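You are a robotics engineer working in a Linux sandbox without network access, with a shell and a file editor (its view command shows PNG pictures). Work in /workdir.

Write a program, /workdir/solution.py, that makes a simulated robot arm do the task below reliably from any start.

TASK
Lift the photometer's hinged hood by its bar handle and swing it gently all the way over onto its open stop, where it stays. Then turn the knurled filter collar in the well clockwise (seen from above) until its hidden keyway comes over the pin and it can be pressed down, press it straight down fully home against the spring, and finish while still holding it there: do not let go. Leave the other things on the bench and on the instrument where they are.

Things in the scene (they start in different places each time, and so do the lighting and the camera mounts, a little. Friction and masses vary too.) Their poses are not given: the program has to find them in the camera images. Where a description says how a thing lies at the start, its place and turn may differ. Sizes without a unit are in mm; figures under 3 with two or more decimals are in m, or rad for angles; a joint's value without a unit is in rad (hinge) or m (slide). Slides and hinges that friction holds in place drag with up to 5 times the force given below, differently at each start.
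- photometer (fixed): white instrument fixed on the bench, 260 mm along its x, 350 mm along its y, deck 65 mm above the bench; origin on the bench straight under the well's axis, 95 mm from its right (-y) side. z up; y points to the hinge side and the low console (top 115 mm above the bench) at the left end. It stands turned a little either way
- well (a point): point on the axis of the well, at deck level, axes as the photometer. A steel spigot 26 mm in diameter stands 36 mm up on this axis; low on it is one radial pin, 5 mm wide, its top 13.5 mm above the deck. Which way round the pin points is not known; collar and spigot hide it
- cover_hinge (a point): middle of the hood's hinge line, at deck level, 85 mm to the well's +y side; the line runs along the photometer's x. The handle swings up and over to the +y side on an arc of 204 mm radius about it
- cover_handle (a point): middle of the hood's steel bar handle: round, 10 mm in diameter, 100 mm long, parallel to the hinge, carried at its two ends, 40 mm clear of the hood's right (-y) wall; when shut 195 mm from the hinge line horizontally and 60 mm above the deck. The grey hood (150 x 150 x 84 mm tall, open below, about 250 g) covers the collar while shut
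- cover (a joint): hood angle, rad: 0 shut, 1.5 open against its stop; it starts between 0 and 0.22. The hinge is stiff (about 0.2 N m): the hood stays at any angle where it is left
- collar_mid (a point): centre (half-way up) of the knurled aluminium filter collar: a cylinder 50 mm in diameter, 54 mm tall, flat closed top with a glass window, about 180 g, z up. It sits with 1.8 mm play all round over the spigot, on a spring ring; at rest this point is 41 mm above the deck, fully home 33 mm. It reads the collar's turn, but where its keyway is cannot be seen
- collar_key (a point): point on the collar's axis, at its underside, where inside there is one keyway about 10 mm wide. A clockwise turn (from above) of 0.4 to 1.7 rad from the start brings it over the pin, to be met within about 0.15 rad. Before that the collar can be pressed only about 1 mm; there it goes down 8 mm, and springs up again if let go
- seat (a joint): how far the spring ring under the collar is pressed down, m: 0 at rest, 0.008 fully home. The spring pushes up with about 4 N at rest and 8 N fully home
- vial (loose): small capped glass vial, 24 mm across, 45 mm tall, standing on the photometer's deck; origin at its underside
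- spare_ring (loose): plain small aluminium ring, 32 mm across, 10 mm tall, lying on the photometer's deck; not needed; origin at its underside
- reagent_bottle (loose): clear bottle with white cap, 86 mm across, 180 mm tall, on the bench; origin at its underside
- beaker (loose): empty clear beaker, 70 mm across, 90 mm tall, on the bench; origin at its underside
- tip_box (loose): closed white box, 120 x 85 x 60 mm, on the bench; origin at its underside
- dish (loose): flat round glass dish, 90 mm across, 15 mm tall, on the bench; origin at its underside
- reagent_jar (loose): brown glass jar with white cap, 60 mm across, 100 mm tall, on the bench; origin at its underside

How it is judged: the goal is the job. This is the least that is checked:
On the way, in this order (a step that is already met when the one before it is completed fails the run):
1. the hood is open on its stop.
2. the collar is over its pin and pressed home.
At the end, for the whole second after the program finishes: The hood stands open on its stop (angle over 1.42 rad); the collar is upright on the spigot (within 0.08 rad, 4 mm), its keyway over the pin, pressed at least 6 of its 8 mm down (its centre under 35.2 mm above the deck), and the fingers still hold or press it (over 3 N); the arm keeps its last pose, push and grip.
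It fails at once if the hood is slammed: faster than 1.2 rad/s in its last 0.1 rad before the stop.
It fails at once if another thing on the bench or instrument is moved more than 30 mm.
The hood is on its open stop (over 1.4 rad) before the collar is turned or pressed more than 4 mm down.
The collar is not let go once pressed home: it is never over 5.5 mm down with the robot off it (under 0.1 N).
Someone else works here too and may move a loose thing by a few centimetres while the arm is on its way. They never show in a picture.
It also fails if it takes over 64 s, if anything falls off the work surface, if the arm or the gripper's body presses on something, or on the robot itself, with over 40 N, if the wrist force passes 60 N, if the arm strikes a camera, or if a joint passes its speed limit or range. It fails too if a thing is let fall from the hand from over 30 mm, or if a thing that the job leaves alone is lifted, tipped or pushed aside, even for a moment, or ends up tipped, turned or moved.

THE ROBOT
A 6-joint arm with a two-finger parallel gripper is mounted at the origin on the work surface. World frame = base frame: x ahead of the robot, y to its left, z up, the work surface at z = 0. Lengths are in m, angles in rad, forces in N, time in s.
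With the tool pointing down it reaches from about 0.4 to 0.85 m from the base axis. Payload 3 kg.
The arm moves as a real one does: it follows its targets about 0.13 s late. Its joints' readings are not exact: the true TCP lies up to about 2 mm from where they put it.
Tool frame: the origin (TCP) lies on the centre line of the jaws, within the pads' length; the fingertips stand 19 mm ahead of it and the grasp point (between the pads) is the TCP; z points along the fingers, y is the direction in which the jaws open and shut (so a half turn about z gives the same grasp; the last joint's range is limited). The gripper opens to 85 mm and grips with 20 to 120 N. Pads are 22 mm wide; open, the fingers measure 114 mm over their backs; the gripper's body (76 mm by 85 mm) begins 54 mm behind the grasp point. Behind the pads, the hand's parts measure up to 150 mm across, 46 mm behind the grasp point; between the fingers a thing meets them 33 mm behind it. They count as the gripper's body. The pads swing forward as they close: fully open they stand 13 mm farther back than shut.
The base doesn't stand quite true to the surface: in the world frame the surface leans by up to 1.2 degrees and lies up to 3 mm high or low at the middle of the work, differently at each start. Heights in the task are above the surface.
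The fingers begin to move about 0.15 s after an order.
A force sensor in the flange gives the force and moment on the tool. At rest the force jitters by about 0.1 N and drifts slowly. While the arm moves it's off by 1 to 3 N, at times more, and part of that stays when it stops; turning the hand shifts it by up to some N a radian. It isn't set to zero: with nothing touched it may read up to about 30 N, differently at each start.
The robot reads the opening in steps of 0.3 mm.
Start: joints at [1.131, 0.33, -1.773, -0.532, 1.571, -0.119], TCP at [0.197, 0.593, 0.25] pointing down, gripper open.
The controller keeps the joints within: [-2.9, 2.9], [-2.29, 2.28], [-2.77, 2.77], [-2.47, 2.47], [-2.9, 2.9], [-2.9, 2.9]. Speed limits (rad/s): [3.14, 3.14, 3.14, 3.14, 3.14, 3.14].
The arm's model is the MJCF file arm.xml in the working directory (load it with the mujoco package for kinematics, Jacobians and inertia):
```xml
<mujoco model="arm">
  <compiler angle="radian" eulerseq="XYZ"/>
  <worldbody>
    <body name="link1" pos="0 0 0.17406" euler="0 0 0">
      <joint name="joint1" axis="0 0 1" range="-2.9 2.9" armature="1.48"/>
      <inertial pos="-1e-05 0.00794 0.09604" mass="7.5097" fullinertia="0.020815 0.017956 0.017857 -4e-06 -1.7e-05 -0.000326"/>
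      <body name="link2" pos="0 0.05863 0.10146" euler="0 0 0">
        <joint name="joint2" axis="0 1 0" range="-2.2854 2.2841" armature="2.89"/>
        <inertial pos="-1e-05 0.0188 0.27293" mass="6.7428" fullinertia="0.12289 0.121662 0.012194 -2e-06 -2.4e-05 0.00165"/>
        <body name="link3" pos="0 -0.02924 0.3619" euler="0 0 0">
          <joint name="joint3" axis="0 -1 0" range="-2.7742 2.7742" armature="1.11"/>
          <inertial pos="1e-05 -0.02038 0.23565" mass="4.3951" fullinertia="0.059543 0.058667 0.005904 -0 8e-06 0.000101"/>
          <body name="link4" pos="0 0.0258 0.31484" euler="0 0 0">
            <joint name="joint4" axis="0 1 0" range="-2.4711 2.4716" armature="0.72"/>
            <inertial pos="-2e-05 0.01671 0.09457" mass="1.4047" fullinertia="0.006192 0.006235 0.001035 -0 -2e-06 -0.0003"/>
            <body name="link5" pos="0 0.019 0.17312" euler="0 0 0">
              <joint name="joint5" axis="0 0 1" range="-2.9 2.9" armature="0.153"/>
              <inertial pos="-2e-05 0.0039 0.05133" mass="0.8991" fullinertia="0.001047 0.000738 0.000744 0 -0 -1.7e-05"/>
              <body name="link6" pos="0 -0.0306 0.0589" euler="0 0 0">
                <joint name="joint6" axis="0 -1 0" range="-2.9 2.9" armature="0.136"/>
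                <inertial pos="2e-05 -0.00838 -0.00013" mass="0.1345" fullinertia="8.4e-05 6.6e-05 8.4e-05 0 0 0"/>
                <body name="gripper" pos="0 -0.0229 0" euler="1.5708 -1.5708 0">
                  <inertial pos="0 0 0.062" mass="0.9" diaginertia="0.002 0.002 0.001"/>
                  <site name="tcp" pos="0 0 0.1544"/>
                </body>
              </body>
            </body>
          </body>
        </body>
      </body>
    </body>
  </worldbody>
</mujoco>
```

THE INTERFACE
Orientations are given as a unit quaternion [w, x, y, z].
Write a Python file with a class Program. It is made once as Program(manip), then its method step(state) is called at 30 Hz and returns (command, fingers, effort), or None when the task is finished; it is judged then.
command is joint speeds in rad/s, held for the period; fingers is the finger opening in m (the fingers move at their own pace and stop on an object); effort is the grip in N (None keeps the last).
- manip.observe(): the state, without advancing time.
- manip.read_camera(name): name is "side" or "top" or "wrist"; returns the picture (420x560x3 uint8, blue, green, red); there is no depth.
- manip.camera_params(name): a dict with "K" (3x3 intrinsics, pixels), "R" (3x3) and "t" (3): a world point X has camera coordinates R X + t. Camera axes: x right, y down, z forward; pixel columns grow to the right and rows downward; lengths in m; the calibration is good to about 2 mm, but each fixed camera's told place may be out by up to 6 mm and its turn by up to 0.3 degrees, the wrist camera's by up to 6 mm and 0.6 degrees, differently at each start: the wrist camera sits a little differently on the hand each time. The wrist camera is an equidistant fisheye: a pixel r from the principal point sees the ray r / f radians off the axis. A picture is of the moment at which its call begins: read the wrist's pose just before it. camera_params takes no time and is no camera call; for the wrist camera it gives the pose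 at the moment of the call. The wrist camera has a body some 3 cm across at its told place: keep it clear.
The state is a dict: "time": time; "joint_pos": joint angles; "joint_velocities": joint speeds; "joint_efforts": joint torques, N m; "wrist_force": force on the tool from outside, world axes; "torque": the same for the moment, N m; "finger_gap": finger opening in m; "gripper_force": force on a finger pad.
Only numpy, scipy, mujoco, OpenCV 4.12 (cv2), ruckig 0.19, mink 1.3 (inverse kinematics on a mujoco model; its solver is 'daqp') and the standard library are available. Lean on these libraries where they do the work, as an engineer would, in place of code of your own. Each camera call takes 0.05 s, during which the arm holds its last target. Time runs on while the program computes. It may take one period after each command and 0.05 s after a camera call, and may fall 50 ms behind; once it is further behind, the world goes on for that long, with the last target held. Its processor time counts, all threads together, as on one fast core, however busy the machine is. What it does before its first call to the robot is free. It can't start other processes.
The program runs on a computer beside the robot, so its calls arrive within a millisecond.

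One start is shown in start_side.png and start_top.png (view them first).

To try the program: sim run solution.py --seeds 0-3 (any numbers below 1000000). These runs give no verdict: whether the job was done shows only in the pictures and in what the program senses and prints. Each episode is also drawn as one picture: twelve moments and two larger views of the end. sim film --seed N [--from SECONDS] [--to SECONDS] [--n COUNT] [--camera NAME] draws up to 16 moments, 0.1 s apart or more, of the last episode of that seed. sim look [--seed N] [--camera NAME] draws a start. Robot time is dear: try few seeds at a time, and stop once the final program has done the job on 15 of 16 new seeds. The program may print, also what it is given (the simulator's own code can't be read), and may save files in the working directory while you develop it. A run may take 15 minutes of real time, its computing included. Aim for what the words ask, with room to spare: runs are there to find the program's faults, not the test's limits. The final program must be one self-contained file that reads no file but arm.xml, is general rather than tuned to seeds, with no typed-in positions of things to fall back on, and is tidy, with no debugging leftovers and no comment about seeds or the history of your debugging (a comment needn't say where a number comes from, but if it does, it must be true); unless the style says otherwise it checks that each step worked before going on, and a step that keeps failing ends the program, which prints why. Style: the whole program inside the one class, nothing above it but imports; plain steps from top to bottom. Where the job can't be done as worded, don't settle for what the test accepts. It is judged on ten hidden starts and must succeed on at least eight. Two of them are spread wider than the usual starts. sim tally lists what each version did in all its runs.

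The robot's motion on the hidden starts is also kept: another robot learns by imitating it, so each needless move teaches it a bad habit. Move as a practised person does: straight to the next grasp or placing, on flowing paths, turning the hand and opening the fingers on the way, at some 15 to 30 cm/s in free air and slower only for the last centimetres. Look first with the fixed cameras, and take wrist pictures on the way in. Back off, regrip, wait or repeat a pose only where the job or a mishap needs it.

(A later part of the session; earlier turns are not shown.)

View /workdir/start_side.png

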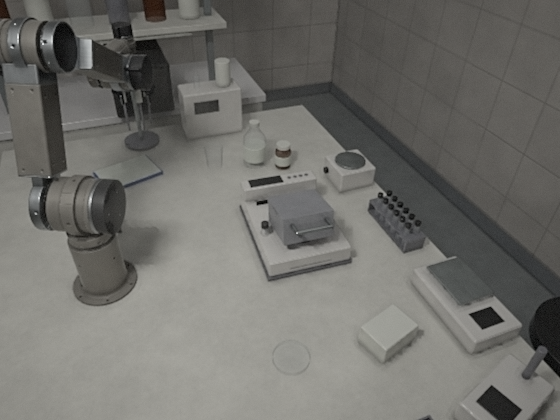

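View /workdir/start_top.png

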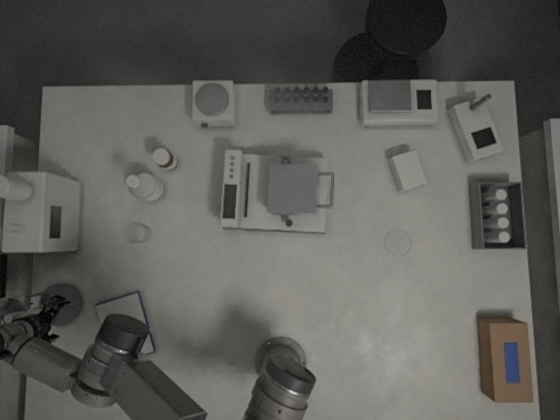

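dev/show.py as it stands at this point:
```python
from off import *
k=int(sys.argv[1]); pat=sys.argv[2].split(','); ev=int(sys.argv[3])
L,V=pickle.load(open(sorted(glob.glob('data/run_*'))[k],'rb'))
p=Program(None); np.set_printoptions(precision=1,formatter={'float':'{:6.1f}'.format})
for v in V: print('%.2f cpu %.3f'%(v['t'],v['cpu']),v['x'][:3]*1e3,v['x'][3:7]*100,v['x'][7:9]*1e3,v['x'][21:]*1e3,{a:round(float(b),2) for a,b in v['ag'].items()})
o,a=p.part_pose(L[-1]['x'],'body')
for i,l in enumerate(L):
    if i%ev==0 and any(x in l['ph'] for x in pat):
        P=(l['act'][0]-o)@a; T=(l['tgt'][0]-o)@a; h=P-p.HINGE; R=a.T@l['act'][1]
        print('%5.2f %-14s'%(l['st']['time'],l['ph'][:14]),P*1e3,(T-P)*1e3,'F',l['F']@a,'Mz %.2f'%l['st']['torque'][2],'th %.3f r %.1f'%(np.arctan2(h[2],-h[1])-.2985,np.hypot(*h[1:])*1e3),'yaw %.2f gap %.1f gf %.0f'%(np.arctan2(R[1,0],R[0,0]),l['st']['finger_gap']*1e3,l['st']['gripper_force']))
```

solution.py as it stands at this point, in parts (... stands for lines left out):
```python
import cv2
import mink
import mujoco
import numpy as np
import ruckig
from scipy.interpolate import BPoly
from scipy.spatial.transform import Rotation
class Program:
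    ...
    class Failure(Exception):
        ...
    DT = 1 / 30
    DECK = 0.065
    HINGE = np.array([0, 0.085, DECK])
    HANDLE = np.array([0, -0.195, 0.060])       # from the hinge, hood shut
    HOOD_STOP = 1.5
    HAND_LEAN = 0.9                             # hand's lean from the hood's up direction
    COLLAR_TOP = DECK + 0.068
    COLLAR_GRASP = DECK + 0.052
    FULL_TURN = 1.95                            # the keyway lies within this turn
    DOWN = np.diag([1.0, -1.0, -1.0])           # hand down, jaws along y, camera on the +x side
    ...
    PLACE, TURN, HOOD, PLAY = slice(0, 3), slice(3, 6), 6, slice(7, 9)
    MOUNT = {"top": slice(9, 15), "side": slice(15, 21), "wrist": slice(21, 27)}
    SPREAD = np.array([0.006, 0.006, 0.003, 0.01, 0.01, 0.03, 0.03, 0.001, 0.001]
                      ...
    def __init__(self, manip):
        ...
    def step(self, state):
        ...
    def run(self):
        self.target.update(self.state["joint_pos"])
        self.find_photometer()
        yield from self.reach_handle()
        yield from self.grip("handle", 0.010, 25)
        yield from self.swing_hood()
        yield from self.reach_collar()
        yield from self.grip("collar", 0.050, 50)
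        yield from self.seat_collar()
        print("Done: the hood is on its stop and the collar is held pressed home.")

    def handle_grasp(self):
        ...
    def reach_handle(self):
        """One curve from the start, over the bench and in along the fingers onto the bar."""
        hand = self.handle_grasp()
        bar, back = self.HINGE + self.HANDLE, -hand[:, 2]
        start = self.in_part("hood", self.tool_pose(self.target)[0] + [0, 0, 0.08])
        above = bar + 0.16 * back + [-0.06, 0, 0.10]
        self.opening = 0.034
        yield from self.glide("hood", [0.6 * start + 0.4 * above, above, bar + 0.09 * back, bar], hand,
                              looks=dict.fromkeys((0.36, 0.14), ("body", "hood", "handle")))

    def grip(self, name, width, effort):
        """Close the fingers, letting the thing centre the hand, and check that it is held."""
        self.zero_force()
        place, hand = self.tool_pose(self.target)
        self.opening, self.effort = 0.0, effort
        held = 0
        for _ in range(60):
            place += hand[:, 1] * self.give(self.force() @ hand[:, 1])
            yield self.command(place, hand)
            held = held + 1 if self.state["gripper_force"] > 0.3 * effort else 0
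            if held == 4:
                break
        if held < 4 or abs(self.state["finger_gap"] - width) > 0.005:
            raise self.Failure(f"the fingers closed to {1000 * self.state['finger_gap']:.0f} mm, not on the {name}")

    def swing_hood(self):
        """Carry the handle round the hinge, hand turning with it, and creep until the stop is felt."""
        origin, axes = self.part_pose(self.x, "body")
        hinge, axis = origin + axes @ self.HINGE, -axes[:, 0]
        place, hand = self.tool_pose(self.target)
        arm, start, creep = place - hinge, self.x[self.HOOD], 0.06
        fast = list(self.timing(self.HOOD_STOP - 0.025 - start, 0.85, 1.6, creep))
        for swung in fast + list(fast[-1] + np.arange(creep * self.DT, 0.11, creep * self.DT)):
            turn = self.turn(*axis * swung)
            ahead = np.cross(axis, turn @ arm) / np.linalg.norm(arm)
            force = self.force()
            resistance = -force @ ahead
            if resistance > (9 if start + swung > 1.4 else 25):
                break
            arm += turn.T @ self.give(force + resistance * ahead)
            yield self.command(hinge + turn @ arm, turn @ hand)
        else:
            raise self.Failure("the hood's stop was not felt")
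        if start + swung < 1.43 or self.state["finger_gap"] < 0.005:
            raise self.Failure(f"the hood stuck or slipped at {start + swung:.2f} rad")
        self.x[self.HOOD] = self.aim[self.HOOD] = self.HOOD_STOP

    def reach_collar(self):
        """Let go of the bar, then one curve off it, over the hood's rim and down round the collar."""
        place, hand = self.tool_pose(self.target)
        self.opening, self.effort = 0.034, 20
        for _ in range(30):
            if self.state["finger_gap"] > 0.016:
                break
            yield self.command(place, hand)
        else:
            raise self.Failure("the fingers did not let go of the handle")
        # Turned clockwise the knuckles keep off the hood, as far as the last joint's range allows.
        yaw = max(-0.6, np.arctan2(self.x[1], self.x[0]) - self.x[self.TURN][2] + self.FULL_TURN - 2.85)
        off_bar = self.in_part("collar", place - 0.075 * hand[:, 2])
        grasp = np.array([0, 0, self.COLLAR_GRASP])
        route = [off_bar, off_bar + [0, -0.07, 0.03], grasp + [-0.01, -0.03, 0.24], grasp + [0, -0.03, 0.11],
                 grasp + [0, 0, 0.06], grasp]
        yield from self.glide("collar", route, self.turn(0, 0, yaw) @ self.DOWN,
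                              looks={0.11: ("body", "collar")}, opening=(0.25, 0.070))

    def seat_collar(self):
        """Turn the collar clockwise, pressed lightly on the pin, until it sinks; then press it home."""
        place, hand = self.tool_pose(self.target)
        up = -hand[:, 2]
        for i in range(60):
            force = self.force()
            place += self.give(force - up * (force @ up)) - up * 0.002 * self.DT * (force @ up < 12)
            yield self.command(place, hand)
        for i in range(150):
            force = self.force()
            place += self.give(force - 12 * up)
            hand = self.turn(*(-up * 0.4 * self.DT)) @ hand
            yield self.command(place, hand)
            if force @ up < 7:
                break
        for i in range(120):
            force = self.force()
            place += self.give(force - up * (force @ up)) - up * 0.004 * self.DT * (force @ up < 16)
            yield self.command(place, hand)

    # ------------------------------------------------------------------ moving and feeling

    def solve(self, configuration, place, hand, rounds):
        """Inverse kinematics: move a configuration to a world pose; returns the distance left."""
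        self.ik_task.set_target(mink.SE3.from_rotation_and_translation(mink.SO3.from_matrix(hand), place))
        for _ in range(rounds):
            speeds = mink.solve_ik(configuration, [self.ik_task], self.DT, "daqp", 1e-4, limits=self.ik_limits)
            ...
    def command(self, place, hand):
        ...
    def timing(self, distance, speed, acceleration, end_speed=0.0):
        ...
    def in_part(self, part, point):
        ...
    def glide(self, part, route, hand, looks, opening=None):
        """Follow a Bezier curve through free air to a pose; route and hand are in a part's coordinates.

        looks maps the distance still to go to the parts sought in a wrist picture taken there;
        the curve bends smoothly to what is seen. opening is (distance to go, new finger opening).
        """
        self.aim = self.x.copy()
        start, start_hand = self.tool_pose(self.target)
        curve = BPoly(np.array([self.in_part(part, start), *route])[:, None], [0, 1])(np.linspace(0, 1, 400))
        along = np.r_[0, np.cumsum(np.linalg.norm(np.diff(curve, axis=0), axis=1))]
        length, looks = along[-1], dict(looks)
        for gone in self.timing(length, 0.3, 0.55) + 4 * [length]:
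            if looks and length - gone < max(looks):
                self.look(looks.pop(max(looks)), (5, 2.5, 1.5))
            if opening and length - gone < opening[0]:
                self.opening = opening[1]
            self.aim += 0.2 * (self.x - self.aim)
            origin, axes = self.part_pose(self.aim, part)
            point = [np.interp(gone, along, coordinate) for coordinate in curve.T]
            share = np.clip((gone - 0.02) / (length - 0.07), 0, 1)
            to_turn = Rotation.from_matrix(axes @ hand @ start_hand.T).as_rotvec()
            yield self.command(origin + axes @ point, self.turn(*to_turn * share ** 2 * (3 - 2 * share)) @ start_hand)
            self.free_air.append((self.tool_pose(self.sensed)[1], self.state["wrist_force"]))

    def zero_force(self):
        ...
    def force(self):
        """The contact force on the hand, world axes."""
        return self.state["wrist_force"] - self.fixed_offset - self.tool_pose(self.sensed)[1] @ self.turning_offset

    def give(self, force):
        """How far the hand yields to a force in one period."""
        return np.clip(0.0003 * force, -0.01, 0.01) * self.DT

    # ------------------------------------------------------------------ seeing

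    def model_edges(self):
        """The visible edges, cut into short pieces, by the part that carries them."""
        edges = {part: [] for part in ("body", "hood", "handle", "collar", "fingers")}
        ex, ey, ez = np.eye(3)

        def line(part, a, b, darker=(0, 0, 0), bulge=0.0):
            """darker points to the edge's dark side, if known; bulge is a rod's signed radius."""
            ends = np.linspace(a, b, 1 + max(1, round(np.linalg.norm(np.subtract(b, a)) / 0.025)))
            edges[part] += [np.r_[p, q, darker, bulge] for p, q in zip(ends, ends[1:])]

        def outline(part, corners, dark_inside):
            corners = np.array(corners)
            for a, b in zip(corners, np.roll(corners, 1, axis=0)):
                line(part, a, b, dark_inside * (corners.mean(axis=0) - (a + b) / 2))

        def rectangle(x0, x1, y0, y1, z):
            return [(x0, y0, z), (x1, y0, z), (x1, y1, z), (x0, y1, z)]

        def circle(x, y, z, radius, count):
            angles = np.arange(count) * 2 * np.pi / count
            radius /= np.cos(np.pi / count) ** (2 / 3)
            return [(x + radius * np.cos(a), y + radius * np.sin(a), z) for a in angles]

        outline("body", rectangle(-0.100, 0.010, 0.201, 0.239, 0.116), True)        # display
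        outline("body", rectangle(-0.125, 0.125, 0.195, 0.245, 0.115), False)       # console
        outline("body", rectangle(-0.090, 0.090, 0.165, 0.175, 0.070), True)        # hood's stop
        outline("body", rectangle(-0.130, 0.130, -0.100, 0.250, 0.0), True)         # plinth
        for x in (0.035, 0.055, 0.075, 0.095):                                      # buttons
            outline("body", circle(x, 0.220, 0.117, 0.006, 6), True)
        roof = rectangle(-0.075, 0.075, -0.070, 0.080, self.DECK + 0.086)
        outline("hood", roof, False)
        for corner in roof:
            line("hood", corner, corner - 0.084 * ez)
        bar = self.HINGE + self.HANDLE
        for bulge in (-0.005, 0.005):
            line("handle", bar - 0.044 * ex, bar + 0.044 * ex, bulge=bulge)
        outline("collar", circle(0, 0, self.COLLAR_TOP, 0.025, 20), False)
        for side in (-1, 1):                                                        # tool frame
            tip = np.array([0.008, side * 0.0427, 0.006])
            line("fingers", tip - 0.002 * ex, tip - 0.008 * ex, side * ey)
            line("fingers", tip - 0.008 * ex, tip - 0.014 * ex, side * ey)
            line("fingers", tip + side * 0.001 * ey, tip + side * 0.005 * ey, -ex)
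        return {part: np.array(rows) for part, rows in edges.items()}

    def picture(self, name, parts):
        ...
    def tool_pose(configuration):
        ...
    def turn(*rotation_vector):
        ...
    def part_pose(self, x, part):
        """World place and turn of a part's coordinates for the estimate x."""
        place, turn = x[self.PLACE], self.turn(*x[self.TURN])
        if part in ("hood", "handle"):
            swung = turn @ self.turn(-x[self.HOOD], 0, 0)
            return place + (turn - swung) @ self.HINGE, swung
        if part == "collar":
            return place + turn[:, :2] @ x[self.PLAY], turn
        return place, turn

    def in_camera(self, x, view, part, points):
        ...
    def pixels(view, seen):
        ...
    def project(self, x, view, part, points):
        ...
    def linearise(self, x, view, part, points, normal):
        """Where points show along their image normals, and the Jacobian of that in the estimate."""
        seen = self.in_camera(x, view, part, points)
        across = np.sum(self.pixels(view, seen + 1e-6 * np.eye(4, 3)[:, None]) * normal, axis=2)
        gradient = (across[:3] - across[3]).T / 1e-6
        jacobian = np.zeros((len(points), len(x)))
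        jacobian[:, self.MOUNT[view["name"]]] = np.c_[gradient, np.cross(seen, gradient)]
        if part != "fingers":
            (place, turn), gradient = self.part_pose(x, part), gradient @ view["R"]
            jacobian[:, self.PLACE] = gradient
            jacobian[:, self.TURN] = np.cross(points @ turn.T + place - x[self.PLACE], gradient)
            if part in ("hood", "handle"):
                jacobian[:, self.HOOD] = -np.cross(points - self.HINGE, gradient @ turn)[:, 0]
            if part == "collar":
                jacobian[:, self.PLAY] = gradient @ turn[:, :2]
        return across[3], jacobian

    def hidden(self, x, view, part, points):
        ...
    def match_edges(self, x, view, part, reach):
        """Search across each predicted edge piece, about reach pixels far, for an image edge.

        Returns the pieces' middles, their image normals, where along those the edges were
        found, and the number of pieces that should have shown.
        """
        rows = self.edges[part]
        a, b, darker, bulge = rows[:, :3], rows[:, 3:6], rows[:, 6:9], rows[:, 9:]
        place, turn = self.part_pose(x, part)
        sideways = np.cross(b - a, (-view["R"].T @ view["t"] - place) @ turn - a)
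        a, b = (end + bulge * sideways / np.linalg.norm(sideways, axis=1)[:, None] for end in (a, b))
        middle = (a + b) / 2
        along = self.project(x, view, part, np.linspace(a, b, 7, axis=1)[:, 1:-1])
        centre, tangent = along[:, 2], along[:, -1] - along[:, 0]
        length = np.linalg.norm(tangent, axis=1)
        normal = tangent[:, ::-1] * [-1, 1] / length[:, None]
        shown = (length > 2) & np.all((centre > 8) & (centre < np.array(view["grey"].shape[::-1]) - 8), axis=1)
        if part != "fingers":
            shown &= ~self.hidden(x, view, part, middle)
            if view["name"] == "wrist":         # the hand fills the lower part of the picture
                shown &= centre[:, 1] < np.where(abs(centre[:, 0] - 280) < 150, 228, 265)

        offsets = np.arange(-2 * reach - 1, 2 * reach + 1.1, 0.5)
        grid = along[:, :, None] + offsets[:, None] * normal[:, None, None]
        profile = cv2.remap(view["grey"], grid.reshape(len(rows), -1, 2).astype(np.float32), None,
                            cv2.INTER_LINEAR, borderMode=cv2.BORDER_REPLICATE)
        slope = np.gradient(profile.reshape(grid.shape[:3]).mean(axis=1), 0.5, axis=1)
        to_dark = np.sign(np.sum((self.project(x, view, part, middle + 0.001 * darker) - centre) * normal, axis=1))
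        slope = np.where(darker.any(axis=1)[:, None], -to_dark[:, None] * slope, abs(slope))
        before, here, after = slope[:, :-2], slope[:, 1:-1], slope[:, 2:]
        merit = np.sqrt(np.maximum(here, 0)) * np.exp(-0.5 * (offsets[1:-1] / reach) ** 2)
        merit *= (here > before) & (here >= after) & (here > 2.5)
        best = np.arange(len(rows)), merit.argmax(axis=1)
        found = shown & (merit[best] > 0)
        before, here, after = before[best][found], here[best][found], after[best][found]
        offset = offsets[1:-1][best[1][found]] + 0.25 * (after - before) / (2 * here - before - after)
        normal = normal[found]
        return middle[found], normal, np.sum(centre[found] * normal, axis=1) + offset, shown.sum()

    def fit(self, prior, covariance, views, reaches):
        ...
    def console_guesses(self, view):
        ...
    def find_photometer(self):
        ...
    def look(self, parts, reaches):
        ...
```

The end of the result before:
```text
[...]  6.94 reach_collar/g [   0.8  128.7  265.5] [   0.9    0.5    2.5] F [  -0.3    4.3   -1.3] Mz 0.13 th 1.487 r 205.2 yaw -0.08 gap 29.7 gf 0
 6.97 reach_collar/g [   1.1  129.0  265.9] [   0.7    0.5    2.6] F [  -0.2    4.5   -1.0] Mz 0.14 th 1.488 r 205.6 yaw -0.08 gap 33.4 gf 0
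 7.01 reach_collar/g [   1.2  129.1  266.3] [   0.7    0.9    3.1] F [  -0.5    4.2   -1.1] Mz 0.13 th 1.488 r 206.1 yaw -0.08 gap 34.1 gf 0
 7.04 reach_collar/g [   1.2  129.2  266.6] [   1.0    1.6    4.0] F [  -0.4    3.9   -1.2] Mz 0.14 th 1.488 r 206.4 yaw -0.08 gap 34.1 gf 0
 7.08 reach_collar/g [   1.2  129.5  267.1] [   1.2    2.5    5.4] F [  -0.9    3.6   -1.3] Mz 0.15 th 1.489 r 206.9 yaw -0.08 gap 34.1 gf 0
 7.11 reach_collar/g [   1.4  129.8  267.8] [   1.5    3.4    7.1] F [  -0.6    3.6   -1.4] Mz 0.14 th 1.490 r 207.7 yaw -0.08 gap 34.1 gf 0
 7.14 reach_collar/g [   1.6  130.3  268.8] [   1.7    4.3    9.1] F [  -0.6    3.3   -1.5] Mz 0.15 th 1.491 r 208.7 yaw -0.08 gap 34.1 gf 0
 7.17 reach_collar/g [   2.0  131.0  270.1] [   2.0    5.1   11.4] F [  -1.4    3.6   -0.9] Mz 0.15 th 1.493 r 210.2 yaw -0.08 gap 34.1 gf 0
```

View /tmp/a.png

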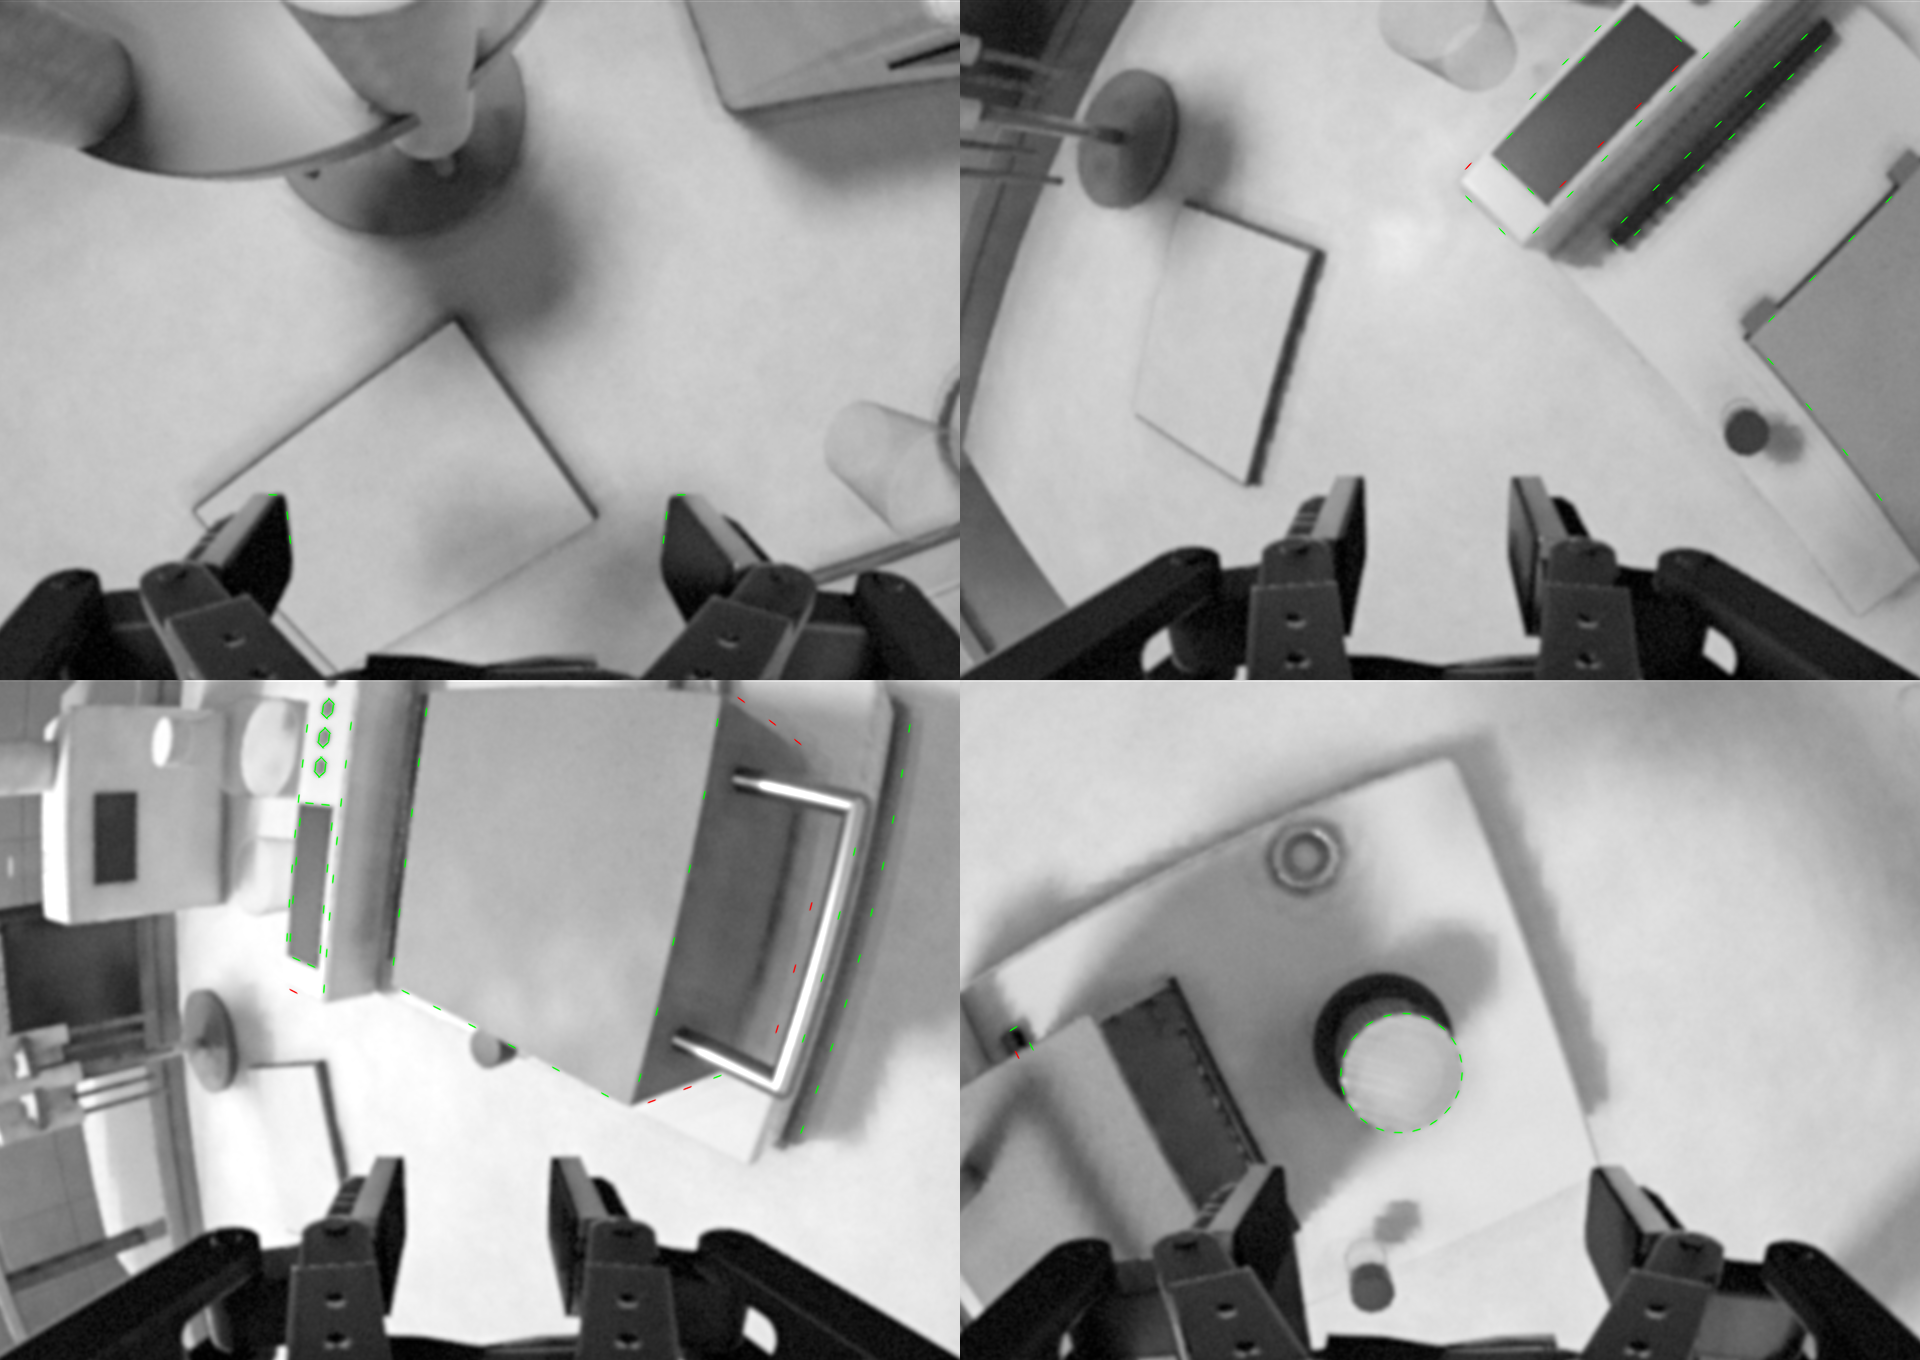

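```bash
cd /workdir; python - <<'E'
s=open('solution.py').read()
def rep(a,b,n=1):
    global s
    assert s.count(a)==n,(a,s.count(a))
    s=s.replace(a,b)
rep('''        yield from self.grip("handle", 0.010, 25)
''','''        yield from self.hold_handle()
''')
rep('''        yield from self.grip("collar", 0.050, 50)
        yield from self.seat_collar()
''','''        yield from self.grip_collar()
        yield from self.turn_to_keyway()
        yield from self.press_home()
''')
rep('dict.fromkeys((0.36, 0.14), ("body", "hood", "handle"))','dict.fromkeys((0.25, 0.12), ("body", "hood"))')
a=s.index('    def grip('); b=s.index('    def reach_collar')
s=s[:a]+'''    def hold_handle(self):
        """Close just onto the bar. Held so lightly it can slide on the pads, so the arm never fights the hinge."""
        self.zero_force()
        self.opening = 0.0102
        yield from self.wait_for(lambda: self.state["finger_gap"] < 0.012, "the fingers did not close on the handle")

    def swing_hood(self):
        """Carry the handle round the hinge, hand turning with it, and creep until the stop is felt."""
        origin, axes = self.part_pose(self.x, "body")
        hinge, axis = origin + axes @ self.HINGE, -axes[:, 0]
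        place, hand = self.tool_pose(self.target)
        arm, start, creep = place - hinge, self.x[self.HOOD], 0.07
        fast = self.timing(self.HOOD_STOP - 0.03 - start, 0.85, 1.6, creep)
        drag = []
        for swung in fast + list(fast[-1] + np.arange(creep * self.DT, 0.12, creep * self.DT)):
            turn = self.turn(*axis * swung)
            yield self.command(hinge + turn @ arm, turn @ hand)
            force = self.force()
            if np.linalg.norm(force) > 35:
                raise self.Failure(f"the hood is blocked at {start + swung:.2f} rad")
            drag.append(-force @ np.cross(axis, turn @ arm) / np.linalg.norm(arm))
            if start + swung > 1.44 and drag[-1] > np.median(drag[-15:]) + 6:
                break
        else:
            raise self.Failure("the hood's stop was not felt")
        self.x[self.HOOD] = self.HOOD_STOP

'''+s[b:]
a=s.index('        place, hand = self.tool_pose(self.target)\n        self.opening, self.effort = 0.034'); b=s.index('        # Turned clockwise')
s=s[:a]+'''        place, hand = self.tool_pose(self.sensed)
        self.opening = 0.034
        yield self.command(place, hand)
        yield from self.wait_for(lambda: self.state["finger_gap"] > 0.013, "the fingers did not let go of the handle")
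'''+s[b:]
a=s.index('    def seat_collar'); b=s.index('    # ------------------------------------------------------------------ moving')
s=s[:a]+'''    def grip_collar(self):
        self.zero_force()
        self.opening, self.effort = 0.0, 45.0
        yield from self.wait_for(lambda: self.state["gripper_force"] > 30, "the fingers found no collar")
        if abs(self.state["finger_gap"] - 0.050) > 0.005:
            raise self.Failure("the fingers are not round the collar")
        self.up = self.part_pose(self.x, "body")[1][:, 2]
        self.gripped_at = self.tool_pose(self.sensed)[0]

    def turn_to_keyway(self):
        """Turn clockwise while the collar bears on the pin, and press on whenever it does not, until it sinks."""
        turned = rate = 0.0
        for _ in range(450):
            push = self.force() @ self.up
            if self.sunk() > 0.0025:
                return
            if turned > self.FULL_TURN:
                break
            rate = min(rate + 4 * self.DT, np.interp(push, [7, 10], [0, 0.6]))
            turned += rate * self.DT
            yield self.work_collar(np.interp(push, [4, 7, 13, 22, 30], [0.006, 0.003, 0, 0, -0.003]), rate)
        raise self.Failure(f"the collar did not sink onto its pin within a turn of {turned:.2f} rad")

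    def press_home(self):
        """Press straight down, slowing near the end, until the seat is felt, and keep pressing."""
        firm = 0
        for _ in range(180):
            push = self.force() @ self.up
            wanted = 14 if self.sunk() > 0.006 else 28
            firm = firm + 1 if push > wanted - 2 and self.sunk() > 0.006 else 0
            if firm == 10:
                return
            speed = np.interp(self.sunk(), [0.004, 0.006], [0.008, 0.002])
            yield self.work_collar(np.interp(push - wanted, [-4, 0, 14, 20], [speed, 0, 0, -0.003]), 0)
        raise self.Failure(f"the collar stuck {1000 * self.sunk():.1f} mm down, short of home")

'''+s[b:]
a=s.index('    def give('); b=s.index('    # ------------------------------------------------------------------ seeing')
s=s[:a]+'''    def sunk(self):
        """How far the hand has gone down since it gripped the collar."""
        return (self.gripped_at - self.tool_pose(self.sensed)[0]) @ self.up

    def work_collar(self, down_speed, clockwise_rate):
        """The command that lowers and turns the collar, giving way to side forces from the spigot."""
        place, hand = self.tool_pose(self.target)
        force = self.force()
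        side = force - self.up * (force @ self.up)
        give = 0.0004 * (side - np.clip(side, -4, 4))
        return self.command(place + (give - down_speed * self.up) * self.DT,
                            self.turn(*-self.up * clockwise_rate * self.DT) @ hand)

    def wait_for(self, fingers_done, complaint):
        """Keep the arm still while the fingers move."""
        for _ in range(45):
            if fingers_done():
                return
            yield np.zeros(6), self.opening, self.effort
        raise self.Failure(complaint)

'''+s[b:]
rep('(5, 2.5, 1.5)','(6, 3, 1.5)')
rep('("body", "hood", "handle", "collar", "fingers")','("body", "hood", "collar", "fingers")')
rep('part in ("hood", "handle")','part == "hood"',2)
rep(', bulge=0.0)',')'); rep("; bulge is a rod's signed radius",''); rep('darker, bulge] for','darker] for')
a=s.index('        bar = self.HINGE + self.HANDLE\n        for bulge'); b=s.index('        outline("collar"'); s=s[:a]+s[b:]
a=s.index('        a, b, darker, bulge ='); b=s.index('        middle = (a + b) / 2'); s=s[:a]+'        a, b, darker = np.hsplit(rows, 3)\n'+s[b:]
open('solution.py','w').write(s)
E
cat > dev/probe.py <<'E'
Base2=Program
class Program(Base2):
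    def run(s):
        yield from Base2.run(s)
        yield from s.probe()
    def probe(s):
        yaw=lambda: np.arctan2(*s.tool_pose(s.sensed)[1][[1,0],0])
        y0=yaw(); out=[]
        for sg in (1,-1):
            for i in range(15): yield s.work_collar(0,sg*0.15)
            m0=s.state['torque'][2] if sg==1 else m0
            for i in range(120):
                yield s.work_collar(0,sg*0.15)
                if sg*(s.state['torque'][2]-m0)>0.3: break
            out.append(round(y0-yaw(),3))
        print('window (cw, ccw)',out)
E
cat solution.py dev/tail.py dev/probe.py > dev/probed.py; sim run dev/probed.py --seeds 5-6; python dev/show.py -2 hold,swing,turn,press,reach_collar/w 2
```

```text
seed 5: ran (22.23 s)
  peaks (forces smoothed over 0.04 s; joint_speed as a share of its limit): {'wrist_N': 33.21, 'joint_speed': 0.6}
  printed:
    Done: the hood is on its stop and the collar is held pressed home.
    window (cw, ccw) [np.float64(0.634), np.float64(0.077)]
    log run_1799217657.2
seed 6: ran (23.0 s)
  peaks (forces smoothed over 0.04 s; joint_speed as a share of its limit): {'wrist_N': 20.53, 'joint_speed': 0.4}
  printed:
    Done: the hood is on its stop and the collar is held pressed home.
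    window (cw, ccw) [np.float64(0.532), np.float64(-0.093)]
    log run_1799217657.3
seed 5 drawn, picture: /workdir/pics/film_28_5.png
seed 6 drawn, picture: /workdir/pics/film_28_6.png
2 run
0.00 cpu 0.036 [ 447.7  120.9   -2.3] [   0.3    1.0  -10.7    8.2] [   0.0    0.0] [   0.0    0.0    0.0    0.0    0.0    0.0] {'hood': 0.91, 'body': 0.72}
0.00 cpu 0.032 [ 447.8  121.2   -2.4] [   0.5    1.0  -10.7    8.6] [   0.0    0.0] [   0.0    0.0    0.0    0.0    0.0    0.0] {'hood': 0.91, 'body': 0.75}
0.00 cpu 0.032 [ 447.9  121.6   -2.5] [   0.8    1.0  -10.7    9.0] [   0.0    0.0] [   0.0    0.0    0.0    0.0    0.0    0.0] {'hood': 0.91, 'body': 0.73}
0.00 cpu 0.008 [ 447.8  121.2   -2.4] [   0.5    1.0  -10.7    8.6] [   0.0    0.0] [   2.1   -3.9   -1.1    1.4    1.0    0.4] {'fingers': 1.0}
2.25 cpu 0.024 [ 444.0  119.8   -3.6] [   0.3    1.1  -10.8    8.4] [   0.0    0.0] [   2.5   -3.7   -0.9    1.9   -1.0    3.3] {'hood': 1.0, 'body': 0.72}
2.73 cpu 0.020 [ 446.1  118.7   -2.4] [   0.6    0.6  -10.9    9.5] [   0.0    0.0] [   3.4   -3.9   -0.1   -0.8   -8.0    3.8] {'hood': 0.93, 'body': 0.7}
7.75 cpu 0.020 [ 445.4  117.6   -2.0] [   0.9    0.7  -11.1  150.4] [  -1.3   -2.9] [   3.4   -3.9    0.6    0.8   -6.8    1.5] {'collar': 0.95, 'body': 0.91}
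 3.78 run/hold_handl [   1.2 -103.7  144.5] [  -0.6    1.8   -1.6] F [  -0.1   -0.9    0.0] Mz 0.03 th 0.100 r 204.8 yaw 0.11 gap 34.1 gf 0
 3.85 run/hold_handl [   1.1 -103.2  144.1] [  -0.5    1.2   -1.2] F [  -0.2   -1.2    0.1] Mz 0.03 th 0.099 r 204.1 yaw 0.11 gap 34.1 gf 0
 3.92 run/hold_handl [   1.0 -102.8  143.8] [  -0.4    0.8   -0.9] F [  -0.0   -0.7    0.2] Mz 0.00 th 0.099 r 203.7 yaw 0.11 gap 32.7 gf 0
 3.98 run/hold_handl [   1.0 -102.5  143.6] [  -0.4    0.6   -0.7] F [  -0.1   -0.5    0.8] Mz 0.01 th 0.098 r 203.4 yaw 0.11 gap 23.0 gf 0
 4.05 run/hold_handl [   0.9 -102.4  143.5] [  -0.3    0.4   -0.5] F [   0.2   -0.6    0.8] Mz 0.00 th 0.098 r 203.1 yaw 0.11 gap 13.4 gf 0
 4.12 run/swing_hood [   0.9 -102.4  143.3] [  -0.3    0.5   -0.3] F [   0.8   -6.8   -2.6] Mz 0.07 th 0.097 r 203.1 yaw 0.11 gap 10.4 gf 3
 4.18 run/swing_hood [   0.9 -102.4  143.3] [  -0.3    0.7    0.2] F [   0.0   -6.8   -1.7] Mz 0.15 th 0.097 r 203.1 yaw 0.11 gap 10.4 gf 3
 4.25 run/swing_hood [   1.0 -102.4  143.3] [  -0.4    1.3    1.6] F [  -1.3   -5.9   -2.3] Mz 0.27 th 0.097 r 203.1 yaw 0.11 gap 10.4 gf 3
 4.32 run/swing_hood [   1.0 -102.2  143.3] [  -0.4    2.3    4.3] F [  -2.7  -17.0    0.7] Mz 0.73 th 0.098 r 202.9 yaw 0.11 gap 10.4 gf 6
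 4.38 run/swing_hood [   1.0 -101.6  143.3] [  -0.4    3.5    8.2] F [   2.3  -15.0    0.0] Mz 0.13 th 0.099 r 202.4 yaw 0.11 gap 10.4 gf 5
 4.45 run/swing_hood [   0.8 -100.6  145.0] [  -0.3    5.1   11.8] F [   2.5  -13.1    0.1] Mz 0.10 th 0.108 r 202.1 yaw 0.10 gap 10.4 gf 5
 4.52 run/swing_hood [   0.8  -99.1  148.2] [  -0.3    6.9   14.9] F [   1.3  -14.3   -0.6] Mz 0.17 th 0.126 r 202.0 yaw 0.10 gap 10.4 gf 5
 4.58 run/swing_hood [   0.7  -96.8  152.8] [  -0.2    9.0   17.9] F [   2.0  -14.8    0.4] Mz 0.24 th 0.151 r 201.9 yaw 0.10 gap 10.4 gf 5
 4.65 run/swing_hood [   0.7  -93.8  158.6] [  -0.2   11.4   20.5] F [   1.2  -13.3   -0.5] Mz 0.31 th 0.184 r 201.8 yaw 0.10 gap 10.4 gf 5
 4.72 run/swing_hood [   0.6  -89.7  165.5] [  -0.1   13.8   22.6] F [  -0.6  -13.8    1.0] Mz 0.41 th 0.223 r 201.5 yaw 0.09 gap 10.4 gf 5
 4.78 run/swing_hood [   0.6  -84.7  173.4] [  -0.2   16.0   23.6] F [  -2.5  -15.0    1.5] Mz 0.46 th 0.270 r 201.3 yaw 0.09 gap 10.4 gf 5
 4.85 run/swing_hood [   0.5  -78.6  181.7] [  -0.1   17.7   23.8] F [  -0.1  -12.5    2.2] Mz 0.22 th 0.321 r 201.0 yaw 0.08 gap 10.4 gf 5
 4.92 run/swing_hood [  -0.7  -71.3  189.2] [   1.1   18.6   24.5] F [   4.9   -9.7    0.7] Mz -0.10 th 0.373 r 199.6 yaw 0.07 gap 10.4 gf 5
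 4.98 run/swing_hood [  -2.6  -63.5  195.7] [   3.0   19.5   25.6] F [   3.5  -10.2    1.7] Mz -0.01 th 0.423 r 197.8 yaw 0.07 gap 10.4 gf 5
 5.05 run/swing_hood [  -2.9  -55.8  203.5] [   3.2   20.9   25.0] F [  -0.5  -10.0    4.3] Mz 0.34 th 0.479 r 197.5 yaw 0.06 gap 10.4 gf 5
 5.12 run/swing_hood [  -2.5  -47.4  211.3] [   2.8   22.0   23.8] F [  -5.8   -6.3    1.8] Mz 0.57 th 0.537 r 197.3 yaw 0.05 gap 10.4 gf 4
 5.18 run/swing_hood [  -1.7  -38.2  219.0] [   2.0   22.6   22.1] F [  -5.2   -6.8    2.4] Mz 0.46 th 0.597 r 197.2 yaw 0.04 gap 10.4 gf 4
 5.25 run/swing_hood [  -1.6  -29.1  225.7] [   1.9   23.7   20.9] F [  -5.7   -6.3    3.4] Mz 0.40 th 0.655 r 197.1 yaw 0.04 gap 10.4 gf 4
 5.32 run/swing_hood [  -1.5  -19.4  232.0] [   1.8   24.5   19.5] F [  -5.3   -5.8    2.1] Mz 0.35 th 0.714 r 197.0 yaw 0.03 gap 10.4 gf 4
 5.38 run/swing_hood [  -1.6   -9.1  239.0] [   1.9   24.8   16.8] F [   0.1   -0.6   -5.9] Mz 0.07 th 0.777 r 197.8 yaw 0.02 gap 10.4 gf 2
 5.45 run/swing_hood [  -1.3    1.3  245.7] [   1.6   25.4   13.8] F [  -0.5   -1.6   -5.5] Mz 0.09 th 0.839 r 199.1 yaw 0.01 gap 10.4 gf 2
 5.52 run/swing_hood [  -1.3   11.8  250.6] [   1.5   26.1   12.0] F [  -1.5   -1.7   -3.0] Mz 0.10 th 0.897 r 199.5 yaw 0.00 gap 10.4 gf 2
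 5.58 run/swing_hood [  -1.3   22.6  254.6] [   1.5   26.6   10.4] F [   0.2   -1.8   -3.8] Mz 0.13 th 0.954 r 199.6 yaw -0.01 gap 10.4 gf 2
 5.65 run/swing_hood [  -1.3   33.6  257.9] [   1.5   27.0    8.9] F [  -3.2   -2.4   -3.2] Mz 0.12 th 1.012 r 199.6 yaw -0.02 gap 10.4 gf 2
 5.72 run/swing_hood [  -1.3   44.7  260.5] [   1.4   27.3    7.4] F [  -2.2   -0.7   -1.1] Mz 0.09 th 1.069 r 199.6 yaw -0.03 gap 10.4 gf 2
 5.78 run/swing_hood [  -1.2   56.0  262.6] [   1.3   27.1    5.8] F [  -1.6   -1.7   -0.3] Mz 0.12 th 1.127 r 199.7 yaw -0.03 gap 10.4 gf 2
 5.85 run/swing_hood [  -1.1   67.4  264.0] [   1.3   26.0    4.2] F [   0.0   -2.4    0.6] Mz 0.11 th 1.184 r 199.8 yaw -0.04 gap 10.4 gf 2
 5.92 run/swing_hood [  -1.1   78.4  264.8] [   1.2   23.9    3.0] F [  -2.1   -1.7   -0.4] Mz 0.14 th 1.239 r 199.9 yaw -0.05 gap 10.4 gf 2
 5.98 run/swing_hood [  -1.1   88.7  265.0] [   1.2   21.0    2.1] F [  -1.0   -1.8   -0.4] Mz 0.19 th 1.291 r 200.0 yaw -0.06 gap 10.4 gf 2
 6.05 run/swing_hood [  -1.1   98.0  264.8] [   1.2   17.7    1.5] F [   1.6   -2.0   -1.6] Mz 0.21 th 1.337 r 200.2 yaw -0.06 gap 10.4 gf 2
 6.12 run/swing_hood [  -1.1  105.9  264.2] [   1.2   14.3    1.4] F [   0.6   -0.2   -2.8] Mz 0.25 th 1.377 r 200.3 yaw -0.07 gap 10.4 gf 2
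 6.18 run/swing_hood [  -1.2  112.4  263.5] [   1.3   10.8    1.5] F [   0.6   -2.0   -1.2] Mz 0.29 th 1.410 r 200.4 yaw -0.07 gap 10.4 gf 2
 6.25 run/swing_hood [  -1.2  117.5  262.8] [   1.3    7.6    1.9] F [   0.6   -0.4   -1.9] Mz 0.28 th 1.435 r 200.5 yaw -0.08 gap 10.4 gf 2
 6.32 run/swing_hood [  -1.3  121.3  262.2] [   1.4    5.1    2.2] F [  -0.3   -0.2   -1.6] Mz 0.29 th 1.454 r 200.5 yaw -0.08 gap 10.4 gf 2
 6.45 run/reach_coll [  -1.0  123.6  262.0] [  -0.1    0.0    0.2] F [  -7.4  -11.9   10.7] Mz -0.15 th 1.466 r 200.8 yaw -0.08 gap 10.4 gf 10
 6.52 run/reach_coll [  -1.0  123.6  262.1] [  -0.1    0.0    0.2] F [  -7.4  -11.8    9.6] Mz -0.17 th 1.466 r 200.8 yaw -0.08 gap 10.4 gf 10
 9.10 run/turn_to_ke [  -0.7   -2.8  117.8] [  -0.6   -0.1   -1.2] F [  -1.3   -0.8    2.5] Mz -0.19 th 0.242 r 102.5 yaw -0.53 gap 49.1 gf 49
 9.17 run/turn_to_ke [  -0.6   -2.8  117.7] [  -0.7   -0.1   -1.5] F [  -1.7   -0.3    4.9] Mz -0.21 th 0.242 r 102.4 yaw -0.53 gap 49.1 gf 49
 9.23 run/turn_to_ke [  -0.4   -2.8  117.6] [  -0.9   -0.2   -1.6] F [  -2.1   -0.7    7.7] Mz -0.21 th 0.242 r 102.3 yaw -0.53 gap 49.1 gf 49
 9.30 run/turn_to_ke [  -0.1   -2.7  117.6] [  -1.1   -0.2   -1.7] F [  -2.5   -0.7   10.6] Mz -0.20 th 0.242 r 102.3 yaw -0.53 gap 49.1 gf 50
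 9.37 run/turn_to_ke [  -0.0   -2.7  117.5] [  -1.3   -0.2   -1.7] F [  -1.9    0.3   11.4] Mz -0.17 th 0.241 r 102.2 yaw -0.54 gap 49.1 gf 50
 9.43 run/turn_to_ke [   0.0   -2.6  117.5] [  -1.3   -0.3   -1.7] F [  -1.1    0.8   10.2] Mz -0.16 th 0.241 r 102.1 yaw -0.56 gap 49.1 gf 50
 9.50 run/turn_to_ke [   0.1   -2.5  117.4] [  -1.4   -0.4   -1.8] F [  -0.3   -0.1   10.6] Mz -0.18 th 0.241 r 102.0 yaw -0.59 gap 49.1 gf 50
 9.57 run/turn_to_ke [   0.2   -2.5  117.4] [  -1.5   -0.4   -1.8] F [  -0.4    0.5   11.4] Mz -0.20 th 0.241 r 102.0 yaw -0.62 gap 49.1 gf 50
 9.63 run/turn_to_ke [   0.2   -2.5  117.4] [  -1.5   -0.4   -1.8] F [   0.2    1.4   12.5] Mz -0.23 th 0.241 r 102.0 yaw -0.66 gap 49.1 gf 50
 9.70 run/turn_to_ke [   0.3   -2.5  117.4] [  -1.5   -0.4   -1.8] F [   0.3    1.4   12.3] Mz -0.21 th 0.241 r 102.0 yaw -0.70 gap 49.1 gf 50
 9.77 run/turn_to_ke [   0.3   -2.5  117.4] [  -1.6   -0.5   -1.8] F [   0.5   -0.0   13.0] Mz -0.22 th 0.241 r 101.9 yaw -0.74 gap 49.1 gf 50
 9.83 run/turn_to_ke [   0.3   -2.5  117.4] [  -1.6   -0.4   -1.8] F [  -0.7    0.9   13.0] Mz -0.23 th 0.241 r 102.0 yaw -0.78 gap 49.1 gf 50
 9.90 run/turn_to_ke [   0.3   -2.5  117.4] [  -1.6   -0.4   -1.8] F [  -0.5    1.6   12.3] Mz -0.24 th 0.241 r 101.9 yaw -0.82 gap 49.1 gf 50
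 9.97 run/turn_to_ke [   0.3   -2.5  117.4] [  -1.6   -0.5   -1.9] F [  -0.3    0.9   11.8] Mz -0.25 th 0.241 r 101.9 yaw -0.86 gap 49.1 gf 50
10.03 run/turn_to_ke [   0.4   -2.5  117.4] [  -1.6   -0.5   -1.9] F [  -0.4    0.7   12.9] Mz -0.27 th 0.241 r 101.9 yaw -0.90 gap 49.1 gf 50
10.10 run/turn_to_ke [   0.3   -2.5  117.3] [  -1.6   -0.5   -1.8] F [  -0.2    1.5   12.8] Mz -0.28 th 0.240 r 101.9 yaw -0.94 gap 49.1 gf 50
10.17 run/turn_to_ke [   0.4   -2.4  117.3] [  -1.6   -0.5   -1.9] F [  -0.2    1.3   12.8] Mz -0.29 th 0.241 r 101.9 yaw -0.98 gap 49.1 gf 50
10.23 run/turn_to_ke [   0.4   -2.5  117.3] [  -1.7   -0.5   -1.9] F [   0.8    1.2   12.4] Mz -0.32 th 0.241 r 101.9 yaw -1.02 gap 49.1 gf 50
10.30 run/turn_to_ke [   0.4   -2.4  117.3] [  -1.6   -0.5   -1.9] F [   0.2    1.0   11.9] Mz -0.33 th 0.241 r 101.9 yaw -1.06 gap 49.1 gf 50
10.37 run/turn_to_ke [   0.4   -2.5  117.3] [  -1.6   -0.5   -1.9] F [  -0.4    1.0   12.8] Mz -0.33 th 0.240 r 101.9 yaw -1.10 gap 49.1 gf 50
10.43 run/turn_to_ke [   0.4   -2.4  117.3] [  -1.7   -0.5   -1.9] F [  -1.0    2.3   11.8] Mz -0.30 th 0.240 r 101.9 yaw -1.14 gap 49.1 gf 50
10.50 run/turn_to_ke [   0.3   -2.5  117.2] [  -1.6   -0.4   -1.8] F [  -0.0    2.3   11.4] Mz -0.33 th 0.239 r 101.9 yaw -1.18 gap 49.1 gf 50
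10.57 run/turn_to_ke [   0.3   -2.5  117.2] [  -1.6   -0.5   -1.9] F [  -0.1    0.7   11.3] Mz -0.35 th 0.239 r 101.8 yaw -1.22 gap 49.1 gf 50
10.63 run/turn_to_ke [   0.3   -2.5  117.1] [  -1.6   -0.4   -1.9] F [   0.4    1.2   10.4] Mz -0.36 th 0.238 r 101.8 yaw -1.26 gap 49.1 gf 50
10.70 run/turn_to_ke [   0.3   -2.5  116.9] [  -1.5   -0.4   -1.9] F [  -0.0    0.2    9.0] Mz -0.38 th 0.237 r 101.8 yaw -1.30 gap 49.1 gf 50
10.77 run/turn_to_ke [   0.0   -2.6  116.6] [  -1.3   -0.3   -1.8] F [   1.3    0.3    3.0] Mz -0.42 th 0.234 r 101.6 yaw -1.34 gap 49.1 gf 49
10.83 run/turn_to_ke [  -0.7   -2.7  115.8] [  -0.6   -0.2   -1.4] F [   0.1    0.6    3.1] Mz -0.39 th 0.227 r 101.4 yaw -1.37 gap 49.1 gf 49
10.90 run/turn_to_ke [  -0.7   -2.7  115.5] [  -0.6   -0.2   -1.5] F [  -0.7    0.3    3.6] Mz -0.41 th 0.224 r 101.2 yaw -1.38 gap 49.1 gf 49
10.97 run/press_home [  -0.6   -2.7  115.2] [  -0.7   -0.3   -1.7] F [  -0.6   -0.1    3.4] Mz -0.39 th 0.222 r 101.0 yaw -1.39 gap 49.1 gf 49
11.03 run/press_home [  -0.7   -2.7  114.8] [  -0.6   -0.2   -1.8] F [   1.9    1.2    4.1] Mz -0.43 th 0.218 r 100.8 yaw -1.39 gap 49.1 gf 49
11.10 run/press_home [  -0.7   -2.7  114.4] [  -0.6   -0.2   -1.9] F [   2.7    1.8    4.0] Mz -0.42 th 0.214 r 100.6 yaw -1.39 gap 49.1 gf 49
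11.17 run/press_home [  -0.7   -2.7  113.9] [  -0.5   -0.2   -1.9] F [   2.9    2.1    4.3] Mz -0.38 th 0.210 r 100.4 yaw -1.39 gap 49.1 gf 49
11.23 run/press_home [  -0.7   -2.7  113.4] [  -0.6   -0.2   -1.9] F [   3.6    2.0    4.6] Mz -0.41 th 0.205 r 100.1 yaw -1.39 gap 49.1 gf 49
11.30 run/press_home [  -0.7   -2.7  112.8] [  -0.6   -0.2   -1.7] F [   3.4    2.8    5.0] Mz -0.39 th 0.200 r 99.9 yaw -1.39 gap 49.1 gf 49
11.37 run/press_home [  -0.7   -2.7  112.3] [  -0.5   -0.2   -1.5] F [   3.5    2.7    4.7] Mz -0.39 th 0.196 r 99.7 yaw -1.39 gap 49.1 gf 49
11.43 run/press_home [  -0.7   -2.7  111.9] [  -0.6   -0.2   -1.3] F [   2.9    2.7    5.5] Mz -0.38 th 0.193 r 99.5 yaw -1.39 gap 49.1 gf 49
11.50 run/press_home [  -0.7   -2.7  111.6] [  -0.6   -0.2   -1.1] F [   2.8    2.9    5.4] Mz -0.38 th 0.190 r 99.3 yaw -1.39 gap 49.1 gf 49
11.57 run/press_home [  -0.7   -2.7  111.4] [  -0.6   -0.2   -1.1] F [   3.1    3.1    5.6] Mz -0.38 th 0.189 r 99.2 yaw -1.39 gap 49.1 gf 49
11.63 run/press_home [  -0.7   -2.7  111.3] [  -0.6   -0.2   -1.0] F [   3.0    3.6    6.0] Mz -0.39 th 0.187 r 99.2 yaw -1.39 gap 49.1 gf 49
11.70 run/press_home [  -0.7   -2.7  111.1] [  -0.6   -0.2   -1.0] F [   2.7    3.4    6.2] Mz -0.38 th 0.186 r 99.1 yaw -1.39 gap 49.1 gf 49
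11.77 run/press_home [  -0.7   -2.7  111.0] [  -0.6   -0.2   -1.0] F [   2.1    3.2    6.1] Mz -0.39 th 0.184 r 99.0 yaw -1.39 gap 49.1 gf 49
11.83 run/press_home [  -0.7   -2.7  110.9] [  -0.6   -0.2   -1.0] F [   2.1    3.2    6.2] Mz -0.38 th 0.183 r 99.0 yaw -1.39 gap 49.1 gf 49
11.90 run/press_home [  -0.7   -2.7  110.7] [  -0.6   -0.2   -1.0] F [   2.2    2.9    6.2] Mz -0.38 th 0.182 r 98.9 yaw -1.39 gap 49.1 gf 49
11.97 run/press_home [  -0.7   -2.7  110.6] [  -0.6   -0.2   -1.0] F [   2.1    3.2    6.4] Mz -0.39 th 0.181 r 98.8 yaw -1.39 gap 49.1 gf 49
12.03 run/press_home [  -0.7   -2.7  110.5] [  -0.6   -0.2   -1.0] F [   2.3    3.2    6.6] Mz -0.38 th 0.180 r 98.8 yaw -1.39 gap 49.1 gf 49
12.10 run/press_home [  -0.7   -2.7  110.3] [  -0.6   -0.2   -1.0] F [   2.3    3.4    6.4] Mz -0.38 th 0.178 r 98.7 yaw -1.40 gap 49.1 gf 49
12.17 run/press_home [  -0.6   -2.7  110.2] [  -0.6   -0.2   -1.1] F [   0.4    2.2    9.7] Mz -0.38 th 0.178 r 98.7 yaw -1.39 gap 49.1 gf 50
12.23 run/press_home [  -0.6   -2.7  110.2] [  -0.7   -0.2   -1.1] F [  -1.5    1.5   12.9] Mz -0.42 th 0.177 r 98.7 yaw -1.39 gap 49.1 gf 50
12.30 run/press_home [  -0.6   -2.7  110.2] [  -0.7   -0.2   -1.0] F [  -3.4    0.6   15.2] Mz -0.39 th 0.177 r 98.7 yaw -1.39 gap 49.1 gf 50
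12.37 run/press_home [  -0.5   -2.7  110.2] [  -0.8   -0.2   -1.1] F [  -3.7    0.0   16.2] Mz -0.39 th 0.177 r 98.7 yaw -1.39 gap 49.1 gf 50
12.43 run/press_home [  -0.5   -2.7  110.2] [  -0.8   -0.2   -1.1] F [  -4.0   -0.0   16.4] Mz -0.39 th 0.177 r 98.6 yaw -1.39 gap 49.1 gf 50
12.50 run/press_home [  -0.5   -2.7  110.2] [  -0.8   -0.2   -1.1] F [  -4.0   -0.1   16.5] Mz -0.40 th 0.177 r 98.6 yaw -1.39 gap 49.1 gf 50
```

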